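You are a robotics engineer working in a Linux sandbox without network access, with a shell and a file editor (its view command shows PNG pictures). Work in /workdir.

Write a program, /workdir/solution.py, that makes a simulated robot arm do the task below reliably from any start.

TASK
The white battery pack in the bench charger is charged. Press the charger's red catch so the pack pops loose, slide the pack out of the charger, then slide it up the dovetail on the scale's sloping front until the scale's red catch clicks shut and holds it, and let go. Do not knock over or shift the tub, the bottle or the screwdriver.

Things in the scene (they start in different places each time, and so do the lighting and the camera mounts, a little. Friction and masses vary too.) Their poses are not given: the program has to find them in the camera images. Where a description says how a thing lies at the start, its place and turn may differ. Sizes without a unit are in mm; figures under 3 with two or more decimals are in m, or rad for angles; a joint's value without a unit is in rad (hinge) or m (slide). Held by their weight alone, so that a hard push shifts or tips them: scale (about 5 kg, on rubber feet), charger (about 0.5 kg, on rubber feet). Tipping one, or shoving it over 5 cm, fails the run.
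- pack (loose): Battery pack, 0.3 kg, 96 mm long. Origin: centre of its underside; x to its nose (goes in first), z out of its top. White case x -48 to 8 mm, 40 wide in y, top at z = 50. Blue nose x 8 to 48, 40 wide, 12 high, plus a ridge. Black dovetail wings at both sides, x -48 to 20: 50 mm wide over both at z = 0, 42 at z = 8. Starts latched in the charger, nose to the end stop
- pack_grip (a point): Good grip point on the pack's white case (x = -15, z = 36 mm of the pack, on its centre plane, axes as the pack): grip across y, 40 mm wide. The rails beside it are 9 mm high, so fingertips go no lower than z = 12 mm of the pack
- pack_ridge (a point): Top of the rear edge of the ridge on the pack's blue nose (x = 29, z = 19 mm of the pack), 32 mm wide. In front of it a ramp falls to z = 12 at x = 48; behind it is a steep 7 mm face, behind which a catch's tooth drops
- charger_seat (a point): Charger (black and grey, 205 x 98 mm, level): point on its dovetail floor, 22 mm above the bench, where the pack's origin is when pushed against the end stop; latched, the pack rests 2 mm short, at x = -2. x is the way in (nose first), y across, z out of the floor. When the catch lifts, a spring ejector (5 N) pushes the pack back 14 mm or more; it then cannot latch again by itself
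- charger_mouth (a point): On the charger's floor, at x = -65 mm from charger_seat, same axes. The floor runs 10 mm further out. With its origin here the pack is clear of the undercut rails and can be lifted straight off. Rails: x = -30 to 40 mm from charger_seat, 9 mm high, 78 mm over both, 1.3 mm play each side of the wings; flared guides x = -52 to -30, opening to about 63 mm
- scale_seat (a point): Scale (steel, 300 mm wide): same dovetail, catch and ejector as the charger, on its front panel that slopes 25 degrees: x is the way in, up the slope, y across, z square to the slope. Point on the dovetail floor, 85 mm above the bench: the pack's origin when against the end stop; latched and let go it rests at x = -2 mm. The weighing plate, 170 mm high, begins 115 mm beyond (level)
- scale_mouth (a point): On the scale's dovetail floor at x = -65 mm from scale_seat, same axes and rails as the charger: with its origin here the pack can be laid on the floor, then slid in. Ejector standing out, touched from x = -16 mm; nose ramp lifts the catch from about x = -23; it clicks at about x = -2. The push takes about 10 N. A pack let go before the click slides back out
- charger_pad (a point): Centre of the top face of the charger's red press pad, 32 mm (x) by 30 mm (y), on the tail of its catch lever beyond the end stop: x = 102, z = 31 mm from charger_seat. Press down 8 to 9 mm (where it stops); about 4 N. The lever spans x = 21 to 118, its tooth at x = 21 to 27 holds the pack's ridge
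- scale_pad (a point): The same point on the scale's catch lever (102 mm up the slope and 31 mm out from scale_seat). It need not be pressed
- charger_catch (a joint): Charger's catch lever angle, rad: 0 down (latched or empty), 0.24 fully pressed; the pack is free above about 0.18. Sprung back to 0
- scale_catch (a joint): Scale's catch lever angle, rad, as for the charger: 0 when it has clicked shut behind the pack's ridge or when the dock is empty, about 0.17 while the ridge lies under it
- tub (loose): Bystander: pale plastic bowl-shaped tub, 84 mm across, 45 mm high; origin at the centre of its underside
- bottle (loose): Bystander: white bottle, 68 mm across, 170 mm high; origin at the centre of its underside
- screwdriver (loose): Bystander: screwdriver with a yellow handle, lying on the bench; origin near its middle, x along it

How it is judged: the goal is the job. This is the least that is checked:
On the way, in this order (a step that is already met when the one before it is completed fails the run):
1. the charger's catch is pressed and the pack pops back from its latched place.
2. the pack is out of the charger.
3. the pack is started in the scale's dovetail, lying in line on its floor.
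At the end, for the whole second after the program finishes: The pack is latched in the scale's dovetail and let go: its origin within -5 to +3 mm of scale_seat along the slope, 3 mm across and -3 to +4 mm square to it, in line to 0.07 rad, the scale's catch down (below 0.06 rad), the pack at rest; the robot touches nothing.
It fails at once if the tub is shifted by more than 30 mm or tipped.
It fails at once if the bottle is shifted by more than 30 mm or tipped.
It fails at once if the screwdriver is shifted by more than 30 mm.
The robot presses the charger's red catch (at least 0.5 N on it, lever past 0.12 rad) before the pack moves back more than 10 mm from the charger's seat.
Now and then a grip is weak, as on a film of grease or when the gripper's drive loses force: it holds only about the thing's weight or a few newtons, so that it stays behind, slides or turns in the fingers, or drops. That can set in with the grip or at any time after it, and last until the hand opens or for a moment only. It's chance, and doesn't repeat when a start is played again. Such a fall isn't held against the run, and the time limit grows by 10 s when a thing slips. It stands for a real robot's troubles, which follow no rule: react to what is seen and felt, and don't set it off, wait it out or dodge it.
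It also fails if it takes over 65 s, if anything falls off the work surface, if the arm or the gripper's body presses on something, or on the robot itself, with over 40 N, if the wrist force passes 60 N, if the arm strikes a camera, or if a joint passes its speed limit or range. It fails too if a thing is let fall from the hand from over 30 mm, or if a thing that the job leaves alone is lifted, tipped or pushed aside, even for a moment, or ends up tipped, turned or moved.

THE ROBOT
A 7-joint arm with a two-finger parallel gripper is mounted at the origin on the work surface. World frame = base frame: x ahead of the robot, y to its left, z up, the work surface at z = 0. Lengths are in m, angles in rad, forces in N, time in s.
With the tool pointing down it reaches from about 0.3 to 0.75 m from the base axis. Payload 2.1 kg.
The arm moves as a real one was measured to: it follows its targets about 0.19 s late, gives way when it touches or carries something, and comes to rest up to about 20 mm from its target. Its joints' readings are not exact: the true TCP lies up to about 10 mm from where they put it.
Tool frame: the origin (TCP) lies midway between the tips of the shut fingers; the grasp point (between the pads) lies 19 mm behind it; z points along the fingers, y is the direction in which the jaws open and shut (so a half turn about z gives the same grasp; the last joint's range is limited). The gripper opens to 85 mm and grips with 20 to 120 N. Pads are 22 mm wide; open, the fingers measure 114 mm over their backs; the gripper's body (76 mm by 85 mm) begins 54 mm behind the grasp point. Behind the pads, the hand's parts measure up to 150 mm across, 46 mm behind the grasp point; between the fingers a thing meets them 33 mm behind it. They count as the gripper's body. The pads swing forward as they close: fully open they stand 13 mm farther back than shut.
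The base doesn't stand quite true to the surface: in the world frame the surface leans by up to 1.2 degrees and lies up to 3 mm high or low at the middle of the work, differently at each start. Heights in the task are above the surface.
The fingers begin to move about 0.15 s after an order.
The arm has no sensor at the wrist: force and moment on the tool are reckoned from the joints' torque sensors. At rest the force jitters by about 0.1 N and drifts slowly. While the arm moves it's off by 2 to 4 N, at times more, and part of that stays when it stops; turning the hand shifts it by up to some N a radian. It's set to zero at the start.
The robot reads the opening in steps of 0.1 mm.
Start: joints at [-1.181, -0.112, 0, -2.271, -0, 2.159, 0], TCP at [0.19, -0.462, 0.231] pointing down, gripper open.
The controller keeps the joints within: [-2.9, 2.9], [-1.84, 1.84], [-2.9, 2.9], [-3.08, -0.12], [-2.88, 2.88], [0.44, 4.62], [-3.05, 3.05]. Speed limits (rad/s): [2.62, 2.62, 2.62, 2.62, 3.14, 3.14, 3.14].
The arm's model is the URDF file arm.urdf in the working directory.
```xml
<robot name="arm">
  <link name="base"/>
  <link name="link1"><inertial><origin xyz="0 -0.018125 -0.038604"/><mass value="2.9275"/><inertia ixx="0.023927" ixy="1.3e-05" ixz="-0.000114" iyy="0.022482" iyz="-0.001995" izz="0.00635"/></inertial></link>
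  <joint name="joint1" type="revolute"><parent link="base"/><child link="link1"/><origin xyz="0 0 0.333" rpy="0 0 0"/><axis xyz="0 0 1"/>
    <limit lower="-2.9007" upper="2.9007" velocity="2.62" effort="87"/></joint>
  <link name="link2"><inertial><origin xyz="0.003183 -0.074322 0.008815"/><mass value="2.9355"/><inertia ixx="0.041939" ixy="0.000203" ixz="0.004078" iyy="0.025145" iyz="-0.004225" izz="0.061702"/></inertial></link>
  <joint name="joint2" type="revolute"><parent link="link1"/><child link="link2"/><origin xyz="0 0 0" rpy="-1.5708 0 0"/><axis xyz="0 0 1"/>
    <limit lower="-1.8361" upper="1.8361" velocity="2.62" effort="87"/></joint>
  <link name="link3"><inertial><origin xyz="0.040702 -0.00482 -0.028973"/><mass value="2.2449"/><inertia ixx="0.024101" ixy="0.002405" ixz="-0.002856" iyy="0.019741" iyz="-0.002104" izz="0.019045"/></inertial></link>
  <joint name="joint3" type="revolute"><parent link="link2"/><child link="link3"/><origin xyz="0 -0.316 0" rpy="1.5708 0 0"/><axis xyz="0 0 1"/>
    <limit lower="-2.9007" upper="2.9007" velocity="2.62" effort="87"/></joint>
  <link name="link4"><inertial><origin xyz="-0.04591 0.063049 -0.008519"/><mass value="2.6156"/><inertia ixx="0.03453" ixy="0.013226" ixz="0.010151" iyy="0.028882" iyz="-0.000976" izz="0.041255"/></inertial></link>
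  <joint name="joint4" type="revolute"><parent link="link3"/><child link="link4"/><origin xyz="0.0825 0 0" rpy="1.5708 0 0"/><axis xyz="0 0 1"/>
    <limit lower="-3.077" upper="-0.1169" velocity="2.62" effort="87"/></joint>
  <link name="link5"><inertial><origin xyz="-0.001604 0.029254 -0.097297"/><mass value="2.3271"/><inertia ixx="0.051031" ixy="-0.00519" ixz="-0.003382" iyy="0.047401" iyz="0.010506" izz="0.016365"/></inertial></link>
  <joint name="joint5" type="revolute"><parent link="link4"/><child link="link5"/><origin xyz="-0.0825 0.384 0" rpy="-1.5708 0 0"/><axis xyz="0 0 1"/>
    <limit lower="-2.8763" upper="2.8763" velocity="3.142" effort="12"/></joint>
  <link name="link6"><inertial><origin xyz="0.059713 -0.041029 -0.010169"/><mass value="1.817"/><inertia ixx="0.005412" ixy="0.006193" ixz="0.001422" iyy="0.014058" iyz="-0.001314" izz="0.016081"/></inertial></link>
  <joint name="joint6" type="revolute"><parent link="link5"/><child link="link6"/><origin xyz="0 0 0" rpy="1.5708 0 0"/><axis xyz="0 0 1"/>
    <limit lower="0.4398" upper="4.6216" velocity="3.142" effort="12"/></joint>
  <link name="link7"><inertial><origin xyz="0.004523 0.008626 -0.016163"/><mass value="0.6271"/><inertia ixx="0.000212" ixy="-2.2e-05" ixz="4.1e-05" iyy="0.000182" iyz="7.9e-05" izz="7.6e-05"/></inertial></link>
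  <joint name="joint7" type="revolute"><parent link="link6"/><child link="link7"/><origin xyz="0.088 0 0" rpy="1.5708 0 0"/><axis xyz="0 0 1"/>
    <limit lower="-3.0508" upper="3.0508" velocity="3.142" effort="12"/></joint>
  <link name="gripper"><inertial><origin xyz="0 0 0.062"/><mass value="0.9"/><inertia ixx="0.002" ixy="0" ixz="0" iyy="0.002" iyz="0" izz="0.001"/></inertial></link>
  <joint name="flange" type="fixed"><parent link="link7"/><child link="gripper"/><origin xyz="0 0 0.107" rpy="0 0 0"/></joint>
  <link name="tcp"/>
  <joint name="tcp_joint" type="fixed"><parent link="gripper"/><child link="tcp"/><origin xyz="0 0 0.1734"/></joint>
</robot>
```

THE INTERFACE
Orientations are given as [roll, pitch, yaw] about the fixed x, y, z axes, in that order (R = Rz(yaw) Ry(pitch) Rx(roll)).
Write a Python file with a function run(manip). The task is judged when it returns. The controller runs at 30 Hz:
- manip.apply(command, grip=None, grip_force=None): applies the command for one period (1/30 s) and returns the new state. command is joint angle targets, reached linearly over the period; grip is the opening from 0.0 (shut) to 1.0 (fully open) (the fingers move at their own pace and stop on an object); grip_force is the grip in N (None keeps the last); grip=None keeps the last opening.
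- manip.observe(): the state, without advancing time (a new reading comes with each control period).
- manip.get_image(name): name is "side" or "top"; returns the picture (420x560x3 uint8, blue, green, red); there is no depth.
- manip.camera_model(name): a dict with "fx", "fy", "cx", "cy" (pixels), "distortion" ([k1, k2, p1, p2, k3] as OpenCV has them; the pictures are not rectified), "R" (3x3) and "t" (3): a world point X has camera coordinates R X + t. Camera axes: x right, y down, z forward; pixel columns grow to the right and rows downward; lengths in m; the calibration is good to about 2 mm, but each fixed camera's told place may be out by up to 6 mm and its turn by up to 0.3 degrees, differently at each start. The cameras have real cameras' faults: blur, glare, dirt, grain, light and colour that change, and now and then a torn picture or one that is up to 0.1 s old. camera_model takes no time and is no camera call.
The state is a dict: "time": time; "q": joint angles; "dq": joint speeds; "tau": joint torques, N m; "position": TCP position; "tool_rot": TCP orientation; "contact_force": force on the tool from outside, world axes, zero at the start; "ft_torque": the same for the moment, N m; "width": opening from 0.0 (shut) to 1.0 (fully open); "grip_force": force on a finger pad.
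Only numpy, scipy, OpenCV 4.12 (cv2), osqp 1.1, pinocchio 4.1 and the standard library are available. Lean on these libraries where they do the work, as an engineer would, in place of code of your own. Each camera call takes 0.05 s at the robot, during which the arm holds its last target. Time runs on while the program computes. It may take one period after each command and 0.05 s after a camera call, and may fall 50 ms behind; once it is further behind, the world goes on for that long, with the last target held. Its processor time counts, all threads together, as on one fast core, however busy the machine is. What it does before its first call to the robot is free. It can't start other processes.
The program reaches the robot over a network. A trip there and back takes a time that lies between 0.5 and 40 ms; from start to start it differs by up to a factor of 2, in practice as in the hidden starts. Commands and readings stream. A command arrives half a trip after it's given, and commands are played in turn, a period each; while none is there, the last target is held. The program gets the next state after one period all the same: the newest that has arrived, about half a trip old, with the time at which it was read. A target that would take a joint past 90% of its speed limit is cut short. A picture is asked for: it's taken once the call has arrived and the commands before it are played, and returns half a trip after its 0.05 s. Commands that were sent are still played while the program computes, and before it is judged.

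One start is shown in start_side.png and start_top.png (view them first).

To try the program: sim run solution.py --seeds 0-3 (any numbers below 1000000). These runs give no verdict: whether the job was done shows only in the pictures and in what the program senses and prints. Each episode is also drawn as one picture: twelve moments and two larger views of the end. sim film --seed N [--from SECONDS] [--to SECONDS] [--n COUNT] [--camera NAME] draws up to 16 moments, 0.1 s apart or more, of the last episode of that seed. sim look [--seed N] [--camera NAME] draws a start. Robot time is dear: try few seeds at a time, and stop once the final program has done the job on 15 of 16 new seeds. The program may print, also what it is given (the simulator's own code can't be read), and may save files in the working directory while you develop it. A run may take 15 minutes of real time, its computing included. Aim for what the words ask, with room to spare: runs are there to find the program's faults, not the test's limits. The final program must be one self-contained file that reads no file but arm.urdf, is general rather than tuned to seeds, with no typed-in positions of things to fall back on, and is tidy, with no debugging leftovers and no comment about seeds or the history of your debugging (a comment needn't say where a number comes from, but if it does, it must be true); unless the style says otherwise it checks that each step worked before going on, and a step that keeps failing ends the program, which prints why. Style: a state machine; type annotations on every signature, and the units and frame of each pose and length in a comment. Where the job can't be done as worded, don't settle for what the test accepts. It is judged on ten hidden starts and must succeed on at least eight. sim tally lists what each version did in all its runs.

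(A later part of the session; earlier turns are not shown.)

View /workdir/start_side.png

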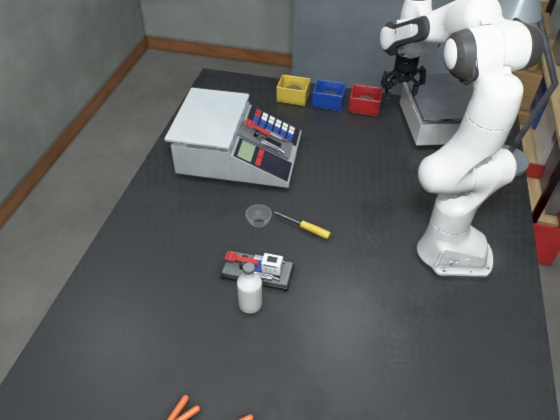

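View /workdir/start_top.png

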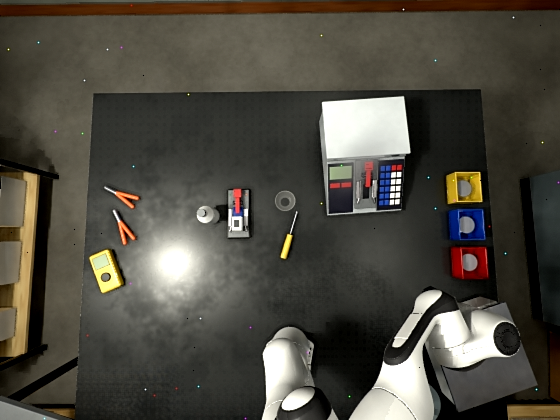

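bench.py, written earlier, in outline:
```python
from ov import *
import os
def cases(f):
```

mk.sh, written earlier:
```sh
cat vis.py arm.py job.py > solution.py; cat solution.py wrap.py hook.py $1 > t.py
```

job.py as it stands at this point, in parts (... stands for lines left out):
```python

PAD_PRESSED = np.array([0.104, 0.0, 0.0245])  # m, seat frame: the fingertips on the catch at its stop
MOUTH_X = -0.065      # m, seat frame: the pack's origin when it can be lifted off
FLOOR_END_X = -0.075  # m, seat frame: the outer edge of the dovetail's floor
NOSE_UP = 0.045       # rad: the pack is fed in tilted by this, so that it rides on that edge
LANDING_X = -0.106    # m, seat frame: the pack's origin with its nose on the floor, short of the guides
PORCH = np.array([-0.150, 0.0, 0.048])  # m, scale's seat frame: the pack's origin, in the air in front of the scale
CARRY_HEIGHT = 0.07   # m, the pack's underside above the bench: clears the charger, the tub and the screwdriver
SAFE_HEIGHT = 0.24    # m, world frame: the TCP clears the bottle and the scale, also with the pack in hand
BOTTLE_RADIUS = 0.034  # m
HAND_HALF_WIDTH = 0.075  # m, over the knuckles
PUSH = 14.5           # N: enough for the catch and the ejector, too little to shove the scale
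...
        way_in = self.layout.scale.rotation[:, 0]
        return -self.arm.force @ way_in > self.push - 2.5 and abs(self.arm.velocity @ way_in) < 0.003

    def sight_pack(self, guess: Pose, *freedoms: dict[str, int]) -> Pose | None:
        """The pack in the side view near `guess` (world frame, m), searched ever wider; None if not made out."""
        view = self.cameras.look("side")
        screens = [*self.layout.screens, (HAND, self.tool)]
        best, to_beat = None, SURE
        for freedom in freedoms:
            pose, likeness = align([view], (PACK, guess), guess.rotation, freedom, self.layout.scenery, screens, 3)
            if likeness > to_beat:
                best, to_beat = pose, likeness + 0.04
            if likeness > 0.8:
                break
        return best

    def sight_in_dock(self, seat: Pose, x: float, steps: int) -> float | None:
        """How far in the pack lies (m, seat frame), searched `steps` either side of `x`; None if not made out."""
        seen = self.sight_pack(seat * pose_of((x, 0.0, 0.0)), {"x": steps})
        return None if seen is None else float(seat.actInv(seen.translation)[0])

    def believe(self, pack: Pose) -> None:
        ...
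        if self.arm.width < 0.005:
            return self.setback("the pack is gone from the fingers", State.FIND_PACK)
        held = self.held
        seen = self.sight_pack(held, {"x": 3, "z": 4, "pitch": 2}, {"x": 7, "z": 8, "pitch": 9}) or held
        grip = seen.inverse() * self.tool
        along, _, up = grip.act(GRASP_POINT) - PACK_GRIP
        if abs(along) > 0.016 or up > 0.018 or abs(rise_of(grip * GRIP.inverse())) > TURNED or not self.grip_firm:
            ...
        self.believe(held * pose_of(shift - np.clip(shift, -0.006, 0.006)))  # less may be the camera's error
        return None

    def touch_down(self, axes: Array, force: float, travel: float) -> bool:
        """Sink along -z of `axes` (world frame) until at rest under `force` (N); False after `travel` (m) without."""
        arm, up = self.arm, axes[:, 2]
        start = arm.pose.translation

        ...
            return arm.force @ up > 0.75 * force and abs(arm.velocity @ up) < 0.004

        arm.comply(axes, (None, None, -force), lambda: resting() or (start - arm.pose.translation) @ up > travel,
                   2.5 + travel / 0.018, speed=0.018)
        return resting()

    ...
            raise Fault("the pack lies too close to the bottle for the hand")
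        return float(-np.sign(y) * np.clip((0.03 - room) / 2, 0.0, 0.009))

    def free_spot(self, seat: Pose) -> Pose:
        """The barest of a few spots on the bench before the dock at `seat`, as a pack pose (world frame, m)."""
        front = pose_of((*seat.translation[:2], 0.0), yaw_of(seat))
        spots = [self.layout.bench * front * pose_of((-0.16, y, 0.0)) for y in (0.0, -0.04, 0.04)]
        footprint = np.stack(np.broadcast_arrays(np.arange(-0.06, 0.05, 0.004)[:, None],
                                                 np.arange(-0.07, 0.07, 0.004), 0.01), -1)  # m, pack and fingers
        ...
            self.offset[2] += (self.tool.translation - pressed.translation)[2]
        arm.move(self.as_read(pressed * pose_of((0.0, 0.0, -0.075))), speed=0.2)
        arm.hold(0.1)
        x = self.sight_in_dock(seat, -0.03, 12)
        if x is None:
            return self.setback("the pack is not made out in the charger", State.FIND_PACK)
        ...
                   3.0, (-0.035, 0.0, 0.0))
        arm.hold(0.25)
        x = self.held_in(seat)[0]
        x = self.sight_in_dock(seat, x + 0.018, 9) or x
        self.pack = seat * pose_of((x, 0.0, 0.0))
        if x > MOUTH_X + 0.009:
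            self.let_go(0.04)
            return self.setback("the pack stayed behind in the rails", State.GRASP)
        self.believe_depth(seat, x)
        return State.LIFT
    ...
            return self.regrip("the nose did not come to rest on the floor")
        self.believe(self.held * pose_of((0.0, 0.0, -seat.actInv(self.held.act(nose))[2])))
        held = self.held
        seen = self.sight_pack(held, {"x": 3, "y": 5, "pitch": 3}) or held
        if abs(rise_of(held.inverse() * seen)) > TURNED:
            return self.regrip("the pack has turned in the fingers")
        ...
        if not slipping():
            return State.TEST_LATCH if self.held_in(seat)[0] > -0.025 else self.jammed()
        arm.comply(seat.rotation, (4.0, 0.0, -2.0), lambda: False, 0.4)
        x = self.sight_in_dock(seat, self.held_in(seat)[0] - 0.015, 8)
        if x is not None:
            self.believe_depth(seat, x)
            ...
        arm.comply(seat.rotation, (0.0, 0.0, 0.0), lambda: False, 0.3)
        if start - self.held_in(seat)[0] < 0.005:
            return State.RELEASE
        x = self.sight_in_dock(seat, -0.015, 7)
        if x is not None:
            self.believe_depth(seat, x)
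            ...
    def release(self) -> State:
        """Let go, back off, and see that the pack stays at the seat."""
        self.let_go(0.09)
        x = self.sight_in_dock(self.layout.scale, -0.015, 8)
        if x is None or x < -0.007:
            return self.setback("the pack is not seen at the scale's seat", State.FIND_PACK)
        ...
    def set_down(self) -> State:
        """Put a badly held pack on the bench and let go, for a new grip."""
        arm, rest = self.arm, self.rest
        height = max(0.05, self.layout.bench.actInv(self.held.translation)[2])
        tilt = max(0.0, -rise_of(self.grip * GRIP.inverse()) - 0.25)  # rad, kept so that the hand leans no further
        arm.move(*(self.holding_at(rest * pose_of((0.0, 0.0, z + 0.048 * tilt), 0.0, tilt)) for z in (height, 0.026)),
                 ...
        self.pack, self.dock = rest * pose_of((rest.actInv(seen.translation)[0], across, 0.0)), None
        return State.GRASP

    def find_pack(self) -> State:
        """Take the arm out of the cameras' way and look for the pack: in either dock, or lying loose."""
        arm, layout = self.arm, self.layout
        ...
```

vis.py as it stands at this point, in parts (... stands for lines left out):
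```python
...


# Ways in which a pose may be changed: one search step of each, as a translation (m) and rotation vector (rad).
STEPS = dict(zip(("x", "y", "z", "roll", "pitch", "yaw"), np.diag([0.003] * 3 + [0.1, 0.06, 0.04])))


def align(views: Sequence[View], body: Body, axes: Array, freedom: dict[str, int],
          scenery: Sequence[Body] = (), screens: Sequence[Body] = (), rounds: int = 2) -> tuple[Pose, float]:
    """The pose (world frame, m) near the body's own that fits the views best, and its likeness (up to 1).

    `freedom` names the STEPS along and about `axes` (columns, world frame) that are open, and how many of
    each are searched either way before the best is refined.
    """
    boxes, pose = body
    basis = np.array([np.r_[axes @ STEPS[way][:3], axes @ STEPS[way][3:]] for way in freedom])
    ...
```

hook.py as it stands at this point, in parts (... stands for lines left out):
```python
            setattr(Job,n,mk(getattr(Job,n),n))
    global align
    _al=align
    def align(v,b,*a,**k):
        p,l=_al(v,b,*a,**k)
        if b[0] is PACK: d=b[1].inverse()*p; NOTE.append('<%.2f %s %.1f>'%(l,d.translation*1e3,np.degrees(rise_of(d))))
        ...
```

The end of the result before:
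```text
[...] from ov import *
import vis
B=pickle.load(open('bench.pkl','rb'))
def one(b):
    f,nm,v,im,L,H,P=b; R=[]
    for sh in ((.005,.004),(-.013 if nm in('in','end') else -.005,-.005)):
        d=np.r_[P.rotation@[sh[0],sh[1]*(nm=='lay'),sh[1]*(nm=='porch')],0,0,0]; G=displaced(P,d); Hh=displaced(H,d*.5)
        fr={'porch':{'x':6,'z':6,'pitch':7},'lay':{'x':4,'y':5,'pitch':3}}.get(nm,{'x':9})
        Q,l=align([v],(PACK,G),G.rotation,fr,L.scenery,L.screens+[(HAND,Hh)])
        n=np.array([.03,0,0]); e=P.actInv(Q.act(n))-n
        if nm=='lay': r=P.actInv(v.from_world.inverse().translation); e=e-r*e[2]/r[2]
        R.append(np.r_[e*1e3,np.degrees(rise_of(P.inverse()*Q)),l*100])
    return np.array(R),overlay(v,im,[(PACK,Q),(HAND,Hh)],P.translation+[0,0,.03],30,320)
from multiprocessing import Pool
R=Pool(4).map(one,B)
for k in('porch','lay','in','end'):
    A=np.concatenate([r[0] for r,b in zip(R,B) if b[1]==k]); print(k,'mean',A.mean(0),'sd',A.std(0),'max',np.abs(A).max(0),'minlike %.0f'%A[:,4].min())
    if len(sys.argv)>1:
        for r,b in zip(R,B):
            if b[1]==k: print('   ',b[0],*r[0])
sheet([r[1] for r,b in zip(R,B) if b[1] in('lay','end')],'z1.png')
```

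```bash
cd /workdir; cat ov.py | head -30; cat > a15.py <<'E'
from bench import *
import time
def case(f,t,off):
    d=lg.load(f)
    def ims(n,t):
        I=[i for i in d['I'] if i[1]==n]; t0=min((i[0] for i in I),key=lambda x:abs(x-t)); I=[i for i in I if i[0]==t0]; return [i[2] for i in I],I[0][3]
    V=[mk(ims(n,0)[0][-7:],d['cm'][n]) for n in('top','side')]; L=survey(*V)
    I,s=ims('side',t); v=mk(I,d['cm']['side']); v.from_world=V[1].from_world
    H=displaced(tp(s),np.r_[-np.array(off)*1e-3,0,0,0]); return (f,'porch',v,np.median(I,0).astype(np.float32),L,H,H*GRIP.inverse())
B=[case('219',25.7,(1.2,-5.9,3)),case('590',31.9,(1,-.8,5)),case('993',28.4,(0,-.5,9.2)),case('993',23.6,(0,-.5,9.2)),case('993',41.6,(0,-2.4,9.2)),case('536',16.8,(-1.3,-5.4,2.7)),case('219',19.8,(.3,-11.4,2.9))]+[b for b in pickle.load(open('bench.pkl','rb')) if b[1]=='porch']
g=np.array([-.016,0,.036])
def one(b):
    f,nm,v,im,L,H,P=b; R=[]; T=[]
    for G,fr in [(P,{"x":3,"z":4,"pitch":2}),(P,{"x":7,"z":8,"pitch":9})]+[(P*pose_of(g,0,a)*pose_of(-g-[dx,0,0]),{"x":7,"z":6,"pitch":5}) for a,dx in((.85,.025),(-.85,-.01))]:
        t=time.time(); Q,l=align([v],(PACK,G),G.rotation,fr,L.scenery,L.screens+[(HAND,H)],3); T.append(time.time()-t)
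        R.append((l,Q))
    Q=max(R,key=lambda r:r[0])[1]
    return (f,['%.2f/%.0f'%(l,np.degrees(rise_of(P.inverse()*Q))) for l,Q in R],np.round(T,2)),overlay(v,im,[(PACK,Q),(HAND,H)],P.translation+[0,0,.03],36,320)
from multiprocessing import Pool
R=Pool(4).map(one,B)
for r in R: print(*r[0])
sheet([r[1] for r in R[:7]],'z1.png')
E
export OMP_NUM_THREADS=1 OPENBLAS_NUM_THREADS=1; python3 a15.py
```

View /workdir/z1.png

```text
from a8 import *
def overlay(view,im,bodies,centre,r=40,size=320):
    c=view.project(np.array(centre)); g=np.stack(np.meshgrid(*[np.linspace(-r,r,size)]*2),-1)+c
    eye=view.from_world.inverse(); rays=np.dstack([(g-view.centre)/view.focal,np.ones(g.shape[:2])])@eye.rotation.T
    ds,fs=map(np.array,zip(*(cast(b,eye.translation,rays.reshape(-1,3)) for b in bodies))); n=ds.argmin(0); f=(np.take_along_axis(fs,n[None],0)[0]//3+20*n).reshape(size,size)
    o=cv2.remap(im,g.astype(np.float32),None,cv2.INTER_CUBIC); o=np.clip(o/np.percentile(o,99)*255,0,255).astype(np.uint8); e=(f!=np.roll(f,1,0))|(f!=np.roll(f,1,1)); o[e]=o[e]*.4+np.array([0,255,0])*.6; return o
def sheet(A,fn,n=6):
    A=A+[A[0]*0]*(-len(A)%n); cv2.imwrite(fn,np.vstack([np.hstack(A[i:i+n]) for i in range(0,len(A),n)]))
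219 ['0.56/-9', '0.55/-10', '0.50/30', '0.52/-52'] [0.1 0.6 0.3 0.2]
590 ['0.16/15', '0.53/42', '0.81/63', '0.23/-31'] [0.1 0.4 0.2 0.2]
993 ['0.52/-4', '0.71/1', '0.52/69', '0.54/-41'] [0.1 0.6 0.3 0.2]
993 ['0.73/-3', '0.64/31', '0.68/57', '0.68/-29'] [0.1 0.4 0.2 0.2]
993 ['0.76/1', '0.76/1', '0.63/40', '0.54/-41'] [0.1 0.6 0.3 0.2]
536 ['0.68/-0', '0.68/-0', '0.29/50', '0.40/-56'] [0.1 0.6 0.2 0.2]
219 ['0.84/0', '0.84/0', '0.77/48', '0.68/-32'] [0.2 0.6 0.2 0.3]
060243_298 ['0.96/0', '0.96/0', '0.75/27', '0.80/-24'] [0.1 0.6 0.3 0.2]
060411_649 ['0.98/1', '0.98/1', '0.75/30', '0.78/-24'] [0.1 0.5 0.2 0.2]
060411_858 ['0.91/1', '0.91/1', '0.83/30', '0.71/-21'] [0.1 0.5 0.2 0.2]
060411_906 ['0.88/0', '0.88/0', '0.73/45', '0.71/-33'] [0.1 0.5 0.2 0.2]
060456_60 ['0.90/4', '0.90/4', '0.76/46', '0.75/-21'] [0.1 0.5 0.2 0.2]
061557_298 ['0.92/2', '0.92/2', '0.86/16', '0.80/-14'] [0.1 0.4 0.2 0.2]
061557_88 ['0.97/1', '0.97/1', '0.83/27', '0.76/-18'] [0.1 0.4 0.2 0.2]
061735_508 ['0.93/3', '0.93/3', '0.85/20', '0.78/-16'] [0.1 0.4 0.2 0.1]
061735_615 ['0.92/-0', '0.92/-0', '0.80/27', '0.67/-26'] [0.1 0.5 0.2 0.2]
061735_771 ['0.91/2', '0.91/2', '0.73/34', '0.72/-21'] [0.1 0.5 0.2 0.2]
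061819_679 ['0.88/1', '0.88/1', '0.74/35', '0.68/-27'] [0.1 0.6 0.2 0.2]
061822_709 ['0.65/4', '0.65/4', '0.61/30', '0.67/-22'] [0.1 0.4 0.2 0.2]
061826_569 ['0.95/2', '0.95/2', '0.85/23', '0.76/-16'] [0.1 0.5 0.2 0.2]
061911_115 ['0.93/3', '0.93/3', '0.78/22', '0.70/-16'] [0.1 0.3 0.1 0.1]
```

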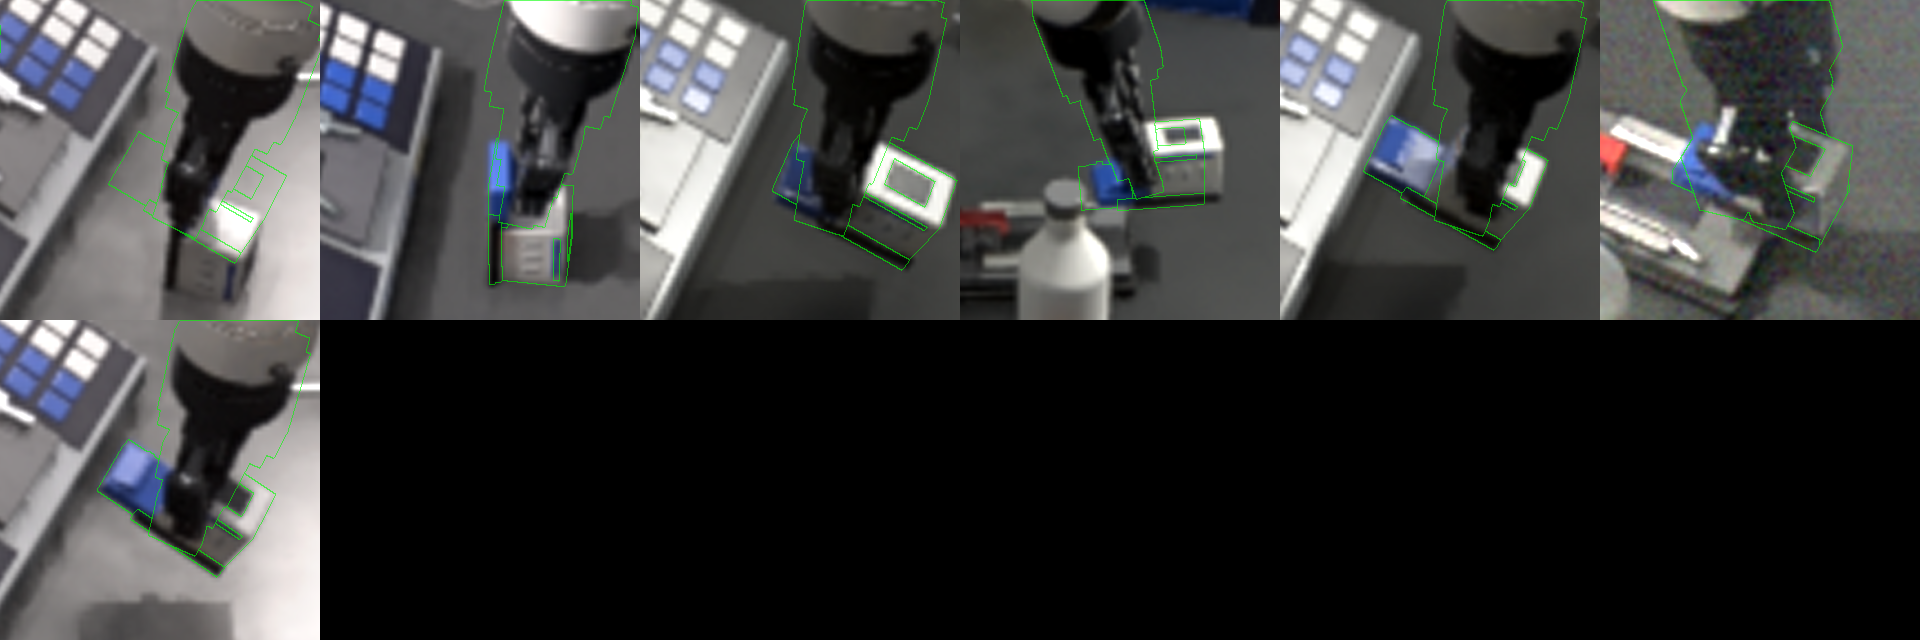

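```bash
cd /workdir; python3 - <<'E'
s=open('job.py').read()
def rep(a,b):
    global s
    assert s.count(a)==1,(s.count(a),a)
    s=s.replace(a,b)
rep('''    def sight_pack(self, guess: Pose, *freedoms: dict[str, int]) -> Pose | None:
        """The pack in the side view near `guess` (world frame, m), searched ever wider; None if not made out."""
''','''    def sight_pack(self, *trials: tuple[Pose, Freedom]) -> Pose | None:
        """The pack (world frame, m) in the side view; None if not made out.

        Each trial is a guess (world frame, m) and how far to search about it; the likeliest comes first.
        """
''')
rep("for freedom in freedoms:","for guess, freedom in trials:")
rep("likeness + 0.04","likeness + 0.06")
rep('''    def sight_in_dock(self, seat: Pose, x: float, steps: int) -> float | None:
        """How far in the pack lies (m, seat frame), searched `steps` either side of `x`; None if not made out."""
        seen = self.sight_pack(seat * pose_of((x, 0.0, 0.0)), {"x": steps})
''','''    def sight_in_dock(self, seat: Pose, *spans: tuple[float, float]) -> float | None:
        """How far in the pack lies (m, frame `seat`), searched in `spans` of x in turn; None if not made out."""
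        seen = self.sight_pack(*((seat * pose_of(((low + high) / 2, 0.0, 0.0)), {"x": round((high - low) / 2 / STRIDE)})
                                 for low, high in spans))
''')
rep('''        seen = self.sight_pack(held, {"x": 3, "z": 4, "pitch": 2}, {"x": 7, "z": 8, "pitch": 9}) or held
''','''        dangling = held * pose_of(PACK_GRIP, 0.0, 0.85) * pose_of(-PACK_GRIP - (0.025, 0.0, 0.0))  # tail down
        seen = self.sight_pack((held, {"x": 3, "z": 4, "pitch": 2}), (held, {"x": 7, "z": 8, "pitch": 9}),
                               (dangling, {"x": 7, "z": 6, "pitch": 5})) or held
''')
rep("self.sight_in_dock(seat, -0.03, 12)","self.sight_in_dock(seat, DOVETAIL)")
rep('''        x = self.sight_in_dock(seat, x + 0.018, 9) or x
        self.pack = seat * pose_of((x, 0.0, 0.0))
        if x > MOUTH_X + 0.009:
            self.let_go(0.04)
            return''','''        x = self.sight_in_dock(seat, (x - 0.006, x + 0.006), DOVETAIL) or x
        if x > MOUTH_X + 0.009:
            self.let_go(0.075)
            x = self.sight_in_dock(seat, DOVETAIL)
            if x is None:
                return self.setback("the pack is not made out in the charger", State.FIND_PACK)
            self.pack = seat * pose_of((x, 0.0, 0.0))
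            return''')
rep('''self.sight_pack(held, {"x": 3, "y": 5, "pitch": 3})''','''self.sight_pack((held, {"x": 3, "y": 5, "pitch": 3}))''')
rep("self.sight_in_dock(seat, self.held_in(seat)[0] - 0.015, 8)","self.sight_in_dock(seat, (self.held_in(seat)[0] - 0.04, self.held_in(seat)[0] + 0.008))")
rep("self.sight_in_dock(seat, -0.015, 7)","self.sight_in_dock(seat, NEAR_SEAT)")
rep("self.sight_in_dock(self.layout.scale, -0.015, 8)","self.sight_in_dock(self.layout.scale, NEAR_SEAT)")
rep("FLOOR_END_X = ","DOVETAIL = (-0.066, 0.006)   # m, seat frame: the span of x that the pack's origin may have in a dock\nNEAR_SEAT = (-0.039, 0.009)  # m, seat frame: the same, about the catch\nFLOOR_END_X = ")
rep('''    def touch_down(self, axes: Array, force: float, travel: float) -> bool:
        """Sink along -z of `axes` (world frame) until at rest under `force` (N); False after `travel` (m) without."""
''','''    def touch_down(self, axes: Array, force: float, travel: float, speed: float = 0.018) -> bool:
        """Sink along -z of `axes` (world frame) at `speed` (m/s) to rest under `force` (N); False past `travel` (m)."""
''')
rep("2.5 + travel / 0.018, speed=0.018)","2.5 + travel / speed, speed=speed)")
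rep('''    def free_spot(self, seat: Pose) -> Pose:
        """The barest of a few spots on the bench before the dock at `seat`, as a pack pose (world frame, m)."""
''','''    def free_spot(self, seat: Pose) -> Pose:
        """The barest of a few spots on the bench before the dock at `seat`, as a pack pose (world frame, m)."""
        back = 0.21 if seat is self.layout.scale else 0.16  # m
''')
rep("pose_of((-0.16, y, 0.0))","pose_of((-back, y, 0.0))")
a=s.index("        height = max(0.05, self.layout.bench"); b=s.index("    def find_pack")
s=s[:a]+'''
        def grasp_point() -> Array:
            return rest.actInv(self.tool.act(GRASP_POINT))  # m, frame of the spot

        tilt = max(0.0, -rise_of(self.grip * GRIP.inverse()) - 0.25)  # rad, kept so that the hand leans no further
        hand = rest.rotation @ (pose_of(np.zeros(3), 0.0, tilt) * self.grip).rotation
        arm.move(*(self.as_read(Pose(hand, rest.act(np.array([PACK_GRIP[0], 0.0, z]))) * pose_of(-GRASP_POINT))
                   for z in (max(DANGLE, grasp_point()[2]), DANGLE)), speed=0.15)
        arm.settle(0.002)
        arm.tare()
        if arm.width < 0.005 or not self.touch_down(rest.rotation, 6.0, DANGLE - 0.02, 0.03):
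            return self.setback("the pack was lost on the way down", State.FIND_PACK)
        if grasp_point()[2] > PACK_GRIP[2] + 0.017:  # it stands on its tail: roll it over onto its underside
            arm.comply(rest.rotation, (None, None, -4.0), lambda: grasp_point()[2] < PACK_GRIP[2] + 0.006, 2.0,
                       (0.04, 0.0, 0.0))
            self.let_go(0.085)
            return State.FIND_PACK
        along, across, _ = grasp_point() - self.grip.act(GRASP_POINT)
        self.let_go(0.085)
        seen = self.sight_pack((rest * pose_of((along, 0.0, 0.0)), {"x": 8, "y": 4}))
        if seen is None:
            return self.setback("the pack is not seen where it was put", State.FIND_PACK)
        self.pack, self.dock = rest * pose_of((rest.actInv(seen.translation)[0], across, 0.0)), None
        return State.GRASP

'''+s[b:]
rep("BOTTLE_RADIUS = ","DANGLE = 0.095        # m, the farthest that a badly held pack reaches below the grasp point\nBOTTLE_RADIUS = ")
open('job.py','w').write(s)
s=open('vis.py').read()
rep('''STEPS = dict(zip(("x", "y", "z", "roll", "pitch", "yaw"), np.diag([0.003] * 3 + [0.1, 0.06, 0.04])))
''','''STRIDE = 0.003  # m
STEPS = dict(zip(("x", "y", "z", "roll", "pitch", "yaw"), np.diag([STRIDE] * 3 + [0.1, 0.06, 0.04])))
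Freedom = dict[str, int]  # the ways that are open, and how many steps of each are searched to either side
''')
rep("freedom: dict[str, int],","freedom: Freedom,")
rep('''    `freedom` names the STEPS along and about `axes` (columns, world frame) that are open, and how many of
    each are searched either way before the best is refined.
''','''    The steps of `freedom` are taken along and about `axes` (columns, world frame), and the best is then refined.
''')
open('vis.py','w').write(s)
E
sed -i "s/^    def align(v,b/    def align(v,b/" hook.py
(echo "MODES=[('slide_in',0.3,99,2.5,1),('slide_in',0.3,99,2.5,1),('carry',0.5,99,2.0,1),('feed',0.5,99,2.0,1)]"; cat inj.py) > i1.py
rm -rf slots; mkdir slots; sh mk.sh i1.py; sim run t.py --seeds 22-25 | grep -v drawn
```

```text
seed 22: ran (52.78 s, 6.69 s of it while the program computed)
  peaks (forces smoothed over 0.04 s; joint_speed as a share of its limit): {'wrist_N': 23.28, 'joint_speed': 0.55}
  printed:
    logs/064129_590.pkl
    MODE ('slide_in', 0.3, 99, 2.5, 1)
     C [ 505.  -362.4   23.4] S [600.5 190.2  83.8] bottle [ -2.7 122.8 -22. ] True
      8.8 press      off [0. 0. 5.] grip [0. 0. 0.] 0.0 held [-39.6  -7.6  75.4] w 7.9/0 <0.91 [-10.7  -0.    0. ] -0.0>
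     12.9 grasp      off [ 1.5 -7.2  5. ] grip [ 0.3 -0.1  0.4] -0.0 held [-40.7  -0.    0. ] w 38.9/80 
     14.1 slide_out  off [ 1.5 -7.2  5. ] grip [ 0.6 -0.1  0.4] -0.0 held [-66.9  -0.7  -0.1] w 38.9/80 <0.89 [-0.3  0.  -0. ] -0.0>
     15.5 lift       off [ 1.5 -7.2  5. ] grip [ 0.6 -0.1  0.4] -0.0 held [-71.   -1.8  47. ] w 38.9/81 <0.91 [1.5 0.  0.9] 2.2>
     19.9 carry      off [ 1.5 -7.2  5. ] grip [ 0.6 -0.1 -6.4] -0.0 held [-151.9   -0.2   54.3] w 38.9/81 <0.91 [-0.8 -0.  12.8] 0.6>
     23.3 lay        off [ 1.  -0.3  5. ] grip [ 4.3 -0.1 -4.2] 0.0 held [-109.3   -4.6   -1.4] w 38.9/81 <0.88 [-2.9 -5.1  0. ] 4.4>
     25.3 feed       off [ 1.  -0.3  5. ] grip [ 4.1 -0.1 -4.5] 0.4 held [-61.3  -0.1   0.4] w 38.9/81 
    27.8 s: the pack slipped on the way in; next WITHDRAW
     27.8 slide_in   off [ 1.  -0.3  5. ] grip [26.1 -0.1 -4.5] 0.4 held [-22.2  -0.9  -0. ] w 38.8/80 <0.87 [-6.  0. -0.] 0.0>
    31.8 s: the grip has given way; next SET_DOWN
     31.8 withdraw   off [ 1.  -0.3  5. ] grip [ 59.8  -0.1 -13.5] -64.8 held [-125.1   -0.    36.4] w 38.8/80 <0.18 [-9.9 -0.  19.1] -3.8> <0.54 [-22.7  -0.   21.3] -40.2> <0.72 [-12.7  -0.  -20.6] 16.5>
     39.2 set_down   off [ 1.  -0.3  5. ] grip [ 59.8  -0.1 -13.5] -64.8 held [-103.6    0.7   42.7] w 66.0/0 
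    42.0 s: no upright pack is made out; next FIND_PACK
     42.0 find_pack  off [ 1.  -0.3  5. ] grip [ 59.8  -0.1 -13.5] -64.8 held [-362.4 -630.4  302.1] w 66.0/0 <0.63 [3.5 0.  0. ] -0.0> <0.32 [ 0.  0. -0.] 0.0> <0.72 [ 0.4 -3.6  0. ] 0.0> <0.65 [-0.2 -0.1  0. ] 0.0> <0.71 [ 3.8 -3.8  0. ] 0.0> <0.61 [3.1 3.2 0. ] 0.0> <0.12 [0.3 1.7 0. ] 0.0> <0.25 [-0.7  3.8  0. ] 0.0> <0.69 [  8.5  -0.6 -17.4] 24.9> <0.67 [3.8 1.6 1.4] 2.3>
    44.1 s: no upright pack is made out; next FIND_PACK
     44.1 find_pack  off [ 1.  -0.3  5. ] grip [ 59.8  -0.1 -13.5] -64.8 held [-362.5 -632.9  301.2] w 66.0/0 <0.63 [3.4 0.  0. ] -0.0> <0.32 [-0.  0. -0.] 0.0> <0.71 [ 0.2 -4.3  0. ] 0.0> <0.63 [ 5.5 -2.8  0. ] 0.0> <0.64 [-0.3  0.   0. ] 0.0> <0.63 [2.1 3.7 0. ] 0.0> <0.13 [0.4 2.  0. ] 0.0> <0.68 [-3.1  0.4  0. ] 0.0> <0.67 [  5.   -0.7 -20.9] 27.0> <0.63 [ 5.8 -4.  -4.7] 12.8>
    46.1 s: no upright pack is made out; next FIND_PACK
     46.1 find_pack  off [ 1.  -0.3  5. ] grip [ 59.8  -0.1 -13.5] -64.8 held [-362.4 -632.9  301.1] w 66.0/0 <0.62 [3.3 0.  0. ] -0.0> <0.32 [-0. -0. -0.] 0.0> <0.71 [ 0.2 -4.3  0. ] 0.0> <0.71 [ 4.2 -2.8  0. ] 0.0> <0.64 [-0.2  0.   0. ] 0.0> <0.64 [2.2 3.9 0. ] 0.0> <0.68 [-3.   0.5  0. ] 0.0> <0.14 [-0.6  2.6  0. ] 0.0> <0.69 [  8.6  -0.8 -17.2] 24.8> <0.67 [ 4.5 -1.9  1.3] 3.4>
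    48.2 s: no upright pack is made out; next FIND_PACK
     48.2 find_pack  off [ 1.  -0.3  5. ] grip [ 59.8  -0.1 -13.5] -64.8 held [-362.2 -633.1  301.1] w 66.0/0 <0.62 [3.5 0.  0. ] -0.0> <0.30 [ 0. -0. -0.] 0.0> <0.68 [ 0.1 -4.3  0. ] 0.0> <0.64 [-0.2  0.   0. ] 0.0> <0.71 [ 4.3 -3.2  0. ] 0.0> <0.64 [2.1 3.7 0. ] 0.0> <0.12 [-0.2  1.7  0. ] 0.0> <0.67 [-3.   0.1  0. ] 0.0> <0.70 [  8.3  -0.9 -17.5] 24.9> <0.67 [ 4.5 -2.   1.6] 3.1>
    50.2 s: no upright pack is made out; next FIND_PACK
     50.2 find_pack  off [ 1.  -0.3  5. ] grip [ 59.8  -0.1 -13.5] -64.8 held [-361.9 -633.1  301. ] w 66.0/0 <0.63 [ 3.5 -0.   0. ] -0.0> <0.32 [ 0.  0. -0.] 0.0> <0.72 [ 0.3 -3.5  0. ] 0.0> <0.65 [-0.2 -0.1  0. ] 0.0> <0.71 [ 3.9 -1.9  0. ] 0.0> <0.61 [3.1 3.4 0. ] 0.0> <0.14 [-0.2  1.9  0. ] 0.0> <0.75 [-3.9  3.4  0. ] 0.0> <0.69 [  8.5  -0.8 -17.6] 25.0> <0.66 [ 4.4 -1.3  1.5] 2.6>
    Stopped: FIND_PACK keeps failing; last trouble: no upright pack is made out
seed 23: ran (50.91 s, 7.12 s of it while the program computed)
  peaks (forces smoothed over 0.04 s; joint_speed as a share of its limit): {'wrist_N': 11.34, 'joint_speed': 0.52}
  printed:
    logs/064130_307.pkl
    MODE ('feed', 0.5, 99, 2.0, 1)
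     C [477.1 186.9  20.6] S [ 567.9 -343.3   87.1] bottle [  5.7 116.8 -22. ] True
      8.7 press      off [0.  0.  7.7] grip [0. 0. 0.] 0.0 held [-43.8  -7.3  75.9] w 7.9/0 <0.89 [-15.5  -0.    0. ] 0.0>
     13.7 grasp      off [-0.1 -0.8  7.7] grip [0.4 0.4 0.5] 0.0 held [-45.5  -0.   -0. ] w 38.8/79 
     14.8 slide_out  off [-0.1 -0.8  7.7] grip [0.4 0.4 0.5] 0.0 held [-66.5  -1.   -0.3] w 38.8/80 <0.72 [-0.  0.  0.] 0.0> <0.75 [-36.  -0.   0.] 0.0>
     16.1 lift       off [-0.1 -0.8  7.7] grip [0.4 0.4 0.5] 0.0 held [-69.1  -2.   46.3] w 38.8/80 <0.78 [-0.6  0.   3.7] -0.2> <0.78 [-0.6  0.   3.7] -0.2> <0.33 [-10.2   0.   20. ] 21.2>
     20.0 carry      off [-0.1 -0.8  7.7] grip [0.4 0.4 0.5] 0.0 held [-148.8    0.1   46.6] w 38.8/80 <0.93 [ 2.8 -0.  -0.5] -0.1>
     23.3 lay        off [0.  0.4 7.7] grip [-4.3  0.4  2.9] 0.0 held [-100.5   -1.4   -1.2] w 38.8/81 <0.93 [ 4.7 -1.   0. ] -0.1>
     25.1 feed       off [0.  0.4 7.7] grip [-4.5  0.4  3. ] 0.3 held [-60.5   0.3   1.2] w 38.8/80 
    27.4 s: the pack slipped on the way in; next WITHDRAW
     27.4 slide_in   off [0.  0.4 7.7] grip [-4.5  0.4  3. ] 0.3 held [ 2.5 -1.3  4.1] w 38.8/80 <0.35 [-18.   0.   0.] 0.0>
    31.3 s: the grip has given way; next SET_DOWN
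     31.3 withdraw   off [0.  0.4 7.7] grip [57.7  0.4 -2.3] -68.7 held [-155.1    0.1   35.9] w 38.8/80 <0.31 [-7.6 -0.   3.5] 2.5> <0.58 [-19.    0.   -7.9] 39.8> <0.69 [-19.1   0.   -4.7] 20.3>
     38.1 set_down   off [0.  0.4 7.7] grip [57.7  0.4 -2.3] -68.7 held [-96.4  38.9  27.2] w 66.0/0 
    40.4 s: no upright pack is made out; next FIND_PACK
     40.4 find_pack  off [0.  0.4 7.7] grip [57.7  0.4 -2.3] -68.7 held [-260.5 -194.3  253.2] w 66.0/0 <0.49 [4.7 0.  0. ] 0.0> <0.31 [ 2.9 -0.   0. ] 0.0> <0.58 [-3.3 -3.6  0. ] 0.0> <0.45 [ 5.3 -3.6  0. ] 0.0> <0.52 [2.2 2.6 0. ] 0.0> <0.28 [ 3.1 -1.1  0. ] 0.0> <0.69 [-3.7  2.3  0. ] 0.0> <0.47 [-3.1 -3.8  0. ] 0.0> <0.55 [11.2  3.6 37.7] 26.3> <0.55 [-2.4  1.8  8.5] -8.1>
    42.1 s: no upright pack is made out; next FIND_PACK
     42.1 find_pack  off [0.  0.4 7.7] grip [57.7  0.4 -2.3] -68.7 held [-260.2 -195.7  253.5] w 66.0/0 <0.49 [4.5 0.  0. ] 0.0> <0.31 [ 3. -0. -0.] 0.0> <0.58 [-3.3 -3.6  0. ] 0.0> <0.45 [ 5.2 -3.6  0. ] 0.0> <0.52 [2.3 2.7 0. ] 0.0> <0.28 [ 3.1 -1.1  0. ] 0.0> <0.69 [-3.7  2.3  0. ] 0.0> <0.47 [-3.2 -3.8  0. ] 0.0> <0.55 [11.6  3.8 37.9] 26.7> <0.56 [-0.8  1.6  8.7] -8.3>
    44.1 s: no upright pack is made out; next FIND_PACK
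     44.1 find_pack  off [0.  0.4 7.7] grip [57.7  0.4 -2.3] -68.7 held [-260.2 -195.8  253.5] w 66.0/0 <0.49 [ 4.7  0.  -0. ] 0.0> <0.31 [ 3.  0. -0.] 0.0> <0.58 [-3.2 -3.4  0. ] 0.0> <0.45 [ 5.2 -3.6  0. ] 0.0> <0.52 [2.2 2.5 0. ] 0.0> <0.28 [ 3.2 -0.8  0. ] 0.0> <0.69 [-3.7  2.3  0. ] 0.0> <0.47 [-3.1 -3.8  0. ] 0.0> <0.56 [11.3  3.7 37.6] 26.5> <0.56 [-2.6  1.6  8.9] -8.6>
    46.0 s: no upright pack is made out; next FIND_PACK
     46.0 find_pack  off [0.  0.4 7.7] grip [57.7  0.4 -2.3] -68.7 held [-260.3 -196.1  253.6] w 66.0/0 <0.49 [ 4.5  0.  -0. ] 0.0> <0.31 [2.9 0.  0. ] 0.0> <0.58 [-3.2 -3.4  0. ] 0.0> <0.45 [ 5.3 -3.7  0. ] 0.0> <0.52 [2.3 2.7 0. ] 0.0> <0.28 [ 3.  -1.4  0. ] 0.0> <0.69 [-3.7  2.3  0. ] 0.0> <0.47 [-3.2 -3.8  0. ] 0.0> <0.56 [11.6  3.8 38.1] 26.3> <0.55 [-0.1  1.6  8.5] -7.6>
    48.0 s: no upright pack is made out; next FIND_PACK
     48.0 find_pack  off [0.  0.4 7.7] grip [57.7  0.4 -2.3] -68.7 held [-260.3 -196.3  253.7] w 66.0/0 <0.49 [ 4.4  0.  -0. ] 0.0> <0.30 [2.9 0.  0. ] 0.0> <0.58 [-3.2 -3.4  0. ] 0.0> <0.45 [ 5.3 -3.6  0. ] 0.0> <0.52 [2.2 2.6 0. ] 0.0> <0.28 [ 3.1 -1.3  0. ] 0.0> <0.69 [-3.6  2.3  0. ] 0.0> <0.47 [-3.1 -3.8  0. ] 0.0> <0.56 [11.3  3.7 37.7] 26.3> <0.56 [-2.8  1.9  8.6] -8.1>
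    Stopped: FIND_PACK keeps failing; last trouble: no upright pack is made out
seed 24: ran (54.52 s, 4.72 s of it while the program computed)
  peaks (forces smoothed over 0.04 s; joint_speed as a share of its limit): {'wrist_N': 9.9, 'joint_speed': 0.43}
  printed:
    logs/064130_87.pkl
    MODE ('carry', 0.5, 99, 2.0, 1)
     C [ 478.6 -161.4   20.4] S [579.2 345.7  90.5] bottle [-29.6 126.5 -22. ] True
      8.3 press      off [0.  0.  4.8] grip [0. 0. 0.] 0.0 held [-48.1  -6.2  76. ] w 7.9/0 <0.91 [-20.3   0.    0. ] -0.0>
     13.0 grasp      off [-1.9 -7.4  4.7] grip [ 0.  -0.1  0.7] -0.0 held [-50.3  -0.    0. ] w 38.7/80 
     13.9 slide_out  off [-1.9 -7.4  4.7] grip [-0.2 -0.1  0.7] 0.0 held [-66.2  -0.5  -0.3] w 38.7/80 <0.87 [ 0.2  0.  -0. ] -0.0>
     15.3 lift       off [-1.9 -7.4  4.7] grip [-0.2 -0.1  0.7] 0.0 held [-69.3  -0.9  46.2] w 38.7/81 <0.93 [ 1.1 -0.  -1. ] 0.5>
     19.0 carry      off [-1.9 -7.4  4.7] grip [-0.2 -0.1  0.7] -0.0 held [-150.7    0.4   48.1] w 38.8/80 <0.37 [  9.9   0.  -13.1] 2.2> <0.41 [ 13.1   0.  -21.7] 11.5> <0.25 [-11.7  -0.  -14.2] -18.5>
    23.1 s: the nose did not come to rest on the floor; next WITHDRAW
     23.1 lay        off [-1.9 -7.4  4.7] grip [-0.2 -0.1  0.7] -0.0 held [-106.    -0.1  -18.5] w 38.8/80 
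     24.6 withdraw   off [-1.9 -7.4  4.7] grip [-0.2 -0.1  0.7] -0.0 held [-148.4    0.2   48.3] w 38.8/80 <0.37 [  9.7   0.  -12.9] 4.5> <0.40 [  6.2  -0.  -23.5] 2.7> <0.26 [-25.1   0.   17.9] 18.7>
    29.0 s: the pack was lost on the way down; next FIND_PACK
     29.0 set_down   off [-1.9 -7.4  4.7] grip [-0.2 -0.1  0.7] -0.0 held [-233.6   -0.3   -2. ] w 38.8/80 
     32.4 find_pack  off [-1.9 -7.4  4.7] grip [-0.2 -0.1  0.7] -0.0 held [-294.9 -809.6  298.1] w 38.8/80 <0.40 [-1.  0.  0.] -0.0> <0.51 [-1.7 -0.   0. ] -0.0> <0.67 [ 2.9 -3.   0. ] 0.0> <0.10 [-3.1  3.   0. ] 0.0> <0.62 [-4.3  2.2  0. ] 0.0> <0.08 [-2.6 -0.1  0. ] 0.0> <0.07 [-1.   2.6  0. ] 0.0> <0.69 [ 2.3  2.1 21.2] 13.8> <0.71 [ 1.  -2.5  3.5] -1.2>
    43.9 s: no firm grip on the case; next FIND_PACK
     43.9 grasp      off [-2.3 -7.4  4.7] grip [0. 0. 0.] 0.0 held [-44.  413.9  76.2] w 66.0/0 
    48.4 s: no upright pack is made out; next FIND_PACK
     48.4 find_pack  off [-2.3 -7.4  4.7] grip [0. 0. 0.] 0.0 held [-294.3 -812.3  298.1] w 66.0/0 <0.40 [-0.9 -0.   0. ] -0.0> <0.51 [-1.8 -0.  -0. ] -0.0>
    49.8 s: no upright pack is made out; next FIND_PACK
     49.8 find_pack  off [-2.3 -7.4  4.7] grip [0. 0. 0.] 0.0 held [-294.3 -812.3  298.2] w 66.0/0 <0.40 [-1.  0.  0.] -0.0> <0.51 [-1.8 -0.  -0. ] -0.0>
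    51.1 s: no upright pack is made out; next FIND_PACK
     51.1 find_pack  off [-2.3 -7.4  4.7] grip [0. 0. 0.] 0.0 held [-294.1 -812.5  298.4] w 66.0/0 <0.40 [-1.  0.  0.] -0.0> <0.51 [-1.8  0.   0. ] -0.0>
    52.5 s: no upright pack is made out; next FIND_PACK
     52.5 find_pack  off [-2.3 -7.4  4.7] grip [0. 0. 0.] 0.0 held [-294.  -812.6  298.5] w 66.0/0 <0.40 [-1.  0.  0.] -0.0> <0.41 [ 0. -0.  0.] -0.0>
    Stopped: FIND_PACK keeps failing; last trouble: no upright pack is made out
seed 25: ran (52.5 s, 6.66 s of it while the program computed)
  peaks (forces smoothed over 0.04 s; joint_speed as a share of its limit): {'wrist_N': 10.36, 'joint_speed': 0.51}
  printed:
    logs/064130_505.pkl
    MODE ('slide_in', 0.3, 99, 2.5, 1)
     C [406.8 334.5  19.4] S [ 505.4 -180.8   86.2] bottle [ 35.  113.1 -22. ] True
      9.9 press      off [0.  0.  6.8] grip [0. 0. 0.] 0.0 held [-49.4   0.2  76.2] w 7.9/0 <0.89 [-20.5   0.    0. ] 0.0>
     15.1 grasp      off [-0.2  0.9  6.8] grip [-0.5  0.   0.4] 0.0 held [-50.5   0.   -0. ] w 39.1/79 
     16.0 slide_out  off [-0.2  0.9  6.8] grip [0.5 0.  0.4] 0.0 held [-68.8  -0.4   0.1] w 39.1/79 <0.87 [-1. -0.  0.] 0.0>
     17.4 lift       off [-0.2  0.9  6.8] grip [0.5 0.  0.4] 0.0 held [-71.8  -2.2  46.6] w 39.0/79 <0.88 [ 0.6 -0.  -2.9] 2.4>
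     20.7 carry      off [-0.2  0.9  6.8] grip [0.5 0.  0.4] 0.0 held [-149.2    0.6   48.3] w 39.0/79 <0.89 [0.2 0.  0.8] 3.0>
     24.5 lay        off [-0.2 -0.5  6.8] grip [-2.3  0.  -3.8] 0.0 held [-102.9    1.    -1.4] w 39.0/80 <0.88 [3.1 2.6 0. ] 1.8>
     26.4 feed       off [-0.2 -0.5  6.8] grip [-2.3  0.  -3.7] 0.1 held [-60.9  -0.4   0.4] w 39.0/80 
    28.6 s: the pack slipped on the way in; next WITHDRAW
     28.6 slide_in   off [-0.2 -0.5  6.8] grip [-2.3  0.  -3.7] 0.1 held [ 6.7 -2.5  1.5] w 38.8/80 <0.35 [-20.  -0.   0.] 0.0>
    32.7 s: the grip has given way; next SET_DOWN
     32.7 withdraw   off [-0.2 -0.5  6.8] grip [ 20.8   0.  -13.6] -66.5 held [-150.     0.5   67.5] w 38.8/80 <0.22 [  7.1  -0.  -11.7] 7.9> <0.26 [ 15.5  -0.  -22.8] 34.8> <0.58 [ 7.   0.  12.5] 17.9>
     39.3 set_down   off [-0.2 -0.5  6.8] grip [ 20.8   0.  -13.6] -66.5 held [-63.1  -0.1  70.1] w 66.0/0 
    41.7 s: no upright pack is made out; next FIND_PACK
     41.7 find_pack  off [-0.2 -0.5  6.8] grip [ 20.8   0.  -13.6] -66.5 held [-201.1 -312.2  267.3] w 66.0/0 <0.46 [3.7 0.  0. ] 0.0> <0.29 [ 2.7 -0.   0. ] 0.0> <0.65 [-3.4 -3.6  0. ] 0.0> <0.58 [6.7 0.8 0. ] 0.0> <0.60 [3. 3. 0.] 0.0> <0.57 [-5.3  1.2  0. ] 0.0> <0.14 [-1.8 -2.8  0. ] 0.0> <0.14 [-2.7 -1.2  0. ] 0.0> <0.60 [ 8.5  0.1 36.3] 19.5> <0.61 [-3.7  4.3  6.4] -2.3>
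    43.7 s: no upright pack is made out; next FIND_PACK
     43.7 find_pack  off [-0.2 -0.5  6.8] grip [ 20.8   0.  -13.6] -66.5 held [-201.4 -312.2  266.3] w 66.0/0 <0.49 [4.2 0.  0. ] 0.0> <0.29 [ 2.8 -0.  -0. ] 0.0> <0.65 [-3.3 -3.7  0. ] 0.0> <0.58 [6.6 0.9 0. ] 0.0> <0.60 [2.9 3.2 0. ] 0.0> <0.58 [-5.5  1.3  0. ] 0.0> <0.12 [-2.6 -1.3  0. ] 0.0> <0.09 [-2.  -2.3  0. ] 0.0> <0.60 [ 8.7  0.2 36.4] 19.4> <0.61 [-1.2  5.5  7.7] -5.0>
    45.7 s: no upright pack is made out; next FIND_PACK
     45.7 find_pack  off [-0.2 -0.5  6.8] grip [ 20.8   0.  -13.6] -66.5 held [-201.4 -312.2  266.3] w 66.0/0 <0.46 [3.7 0.  0. ] 0.0> <0.30 [ 2.8 -0.   0. ] 0.0> <0.59 [6.7 0.9 0. ] 0.0> <0.60 [3. 3. 0.] 0.0> <0.65 [-3.3 -3.7  0. ] 0.0> <0.57 [-5.3  1.3  0. ] 0.0> <0.10 [-0.9 -2.5  0. ] 0.0> <0.10 [-1.7 -3.   0. ] 0.0> <0.60 [ 8.7  0.2 36.2] 19.9> <0.61 [-3.8  4.5  7. ] -3.8>
    47.8 s: no upright pack is made out; next FIND_PACK
     47.8 find_pack  off [-0.2 -0.5  6.8] grip [ 20.8   0.  -13.6] -66.5 held [-201.3 -312.4  266.4] w 66.0/0 <0.49 [4.2 0.  0. ] 0.0> <0.30 [ 2.7 -0.  -0. ] 0.0> <0.59 [6.7 0.8 0. ] 0.0> <0.61 [3. 3. 0.] 0.0> <0.65 [-3.5 -3.8  0. ] 0.0> <0.59 [-5.7  1.5  0. ] 0.0> <0.10 [-1.5 -3.1  0. ] 0.0> <0.09 [-1.9  3.2  0. ] 0.0> <0.61 [ 9.   0.2 36.3] 20.1> <0.62 [-1.   6.2  8.6] -6.5>
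    49.6 s: no upright pack is made out; next FIND_PACK
     49.6 find_pack  off [-0.2 -0.5  6.8] grip [ 20.8   0.  -13.6] -66.5 held [-201.2 -312.5  266.4] w 66.0/0 <0.49 [4.3 0.  0. ] 0.0> <0.28 [ 2.8 -0.   0. ] 0.0> <0.65 [-3.3 -3.7  0. ] 0.0> <0.58 [6.6 0.8 0. ] 0.0> <0.59 [3.  3.1 0. ] 0.0> <0.57 [-5.4  1.3  0. ] 0.0> <0.10 [-1.4 -2.4  0. ] 0.0> <0.09 [-1.2 -0.1  0. ] 0.0> <0.60 [ 8.3  0.2 36.5] 19.0> <0.61 [-3.3  4.5  7.2] -4.2>
    Stopped: FIND_PACK keeps failing; last trouble: no upright pack is made out
4 run
```

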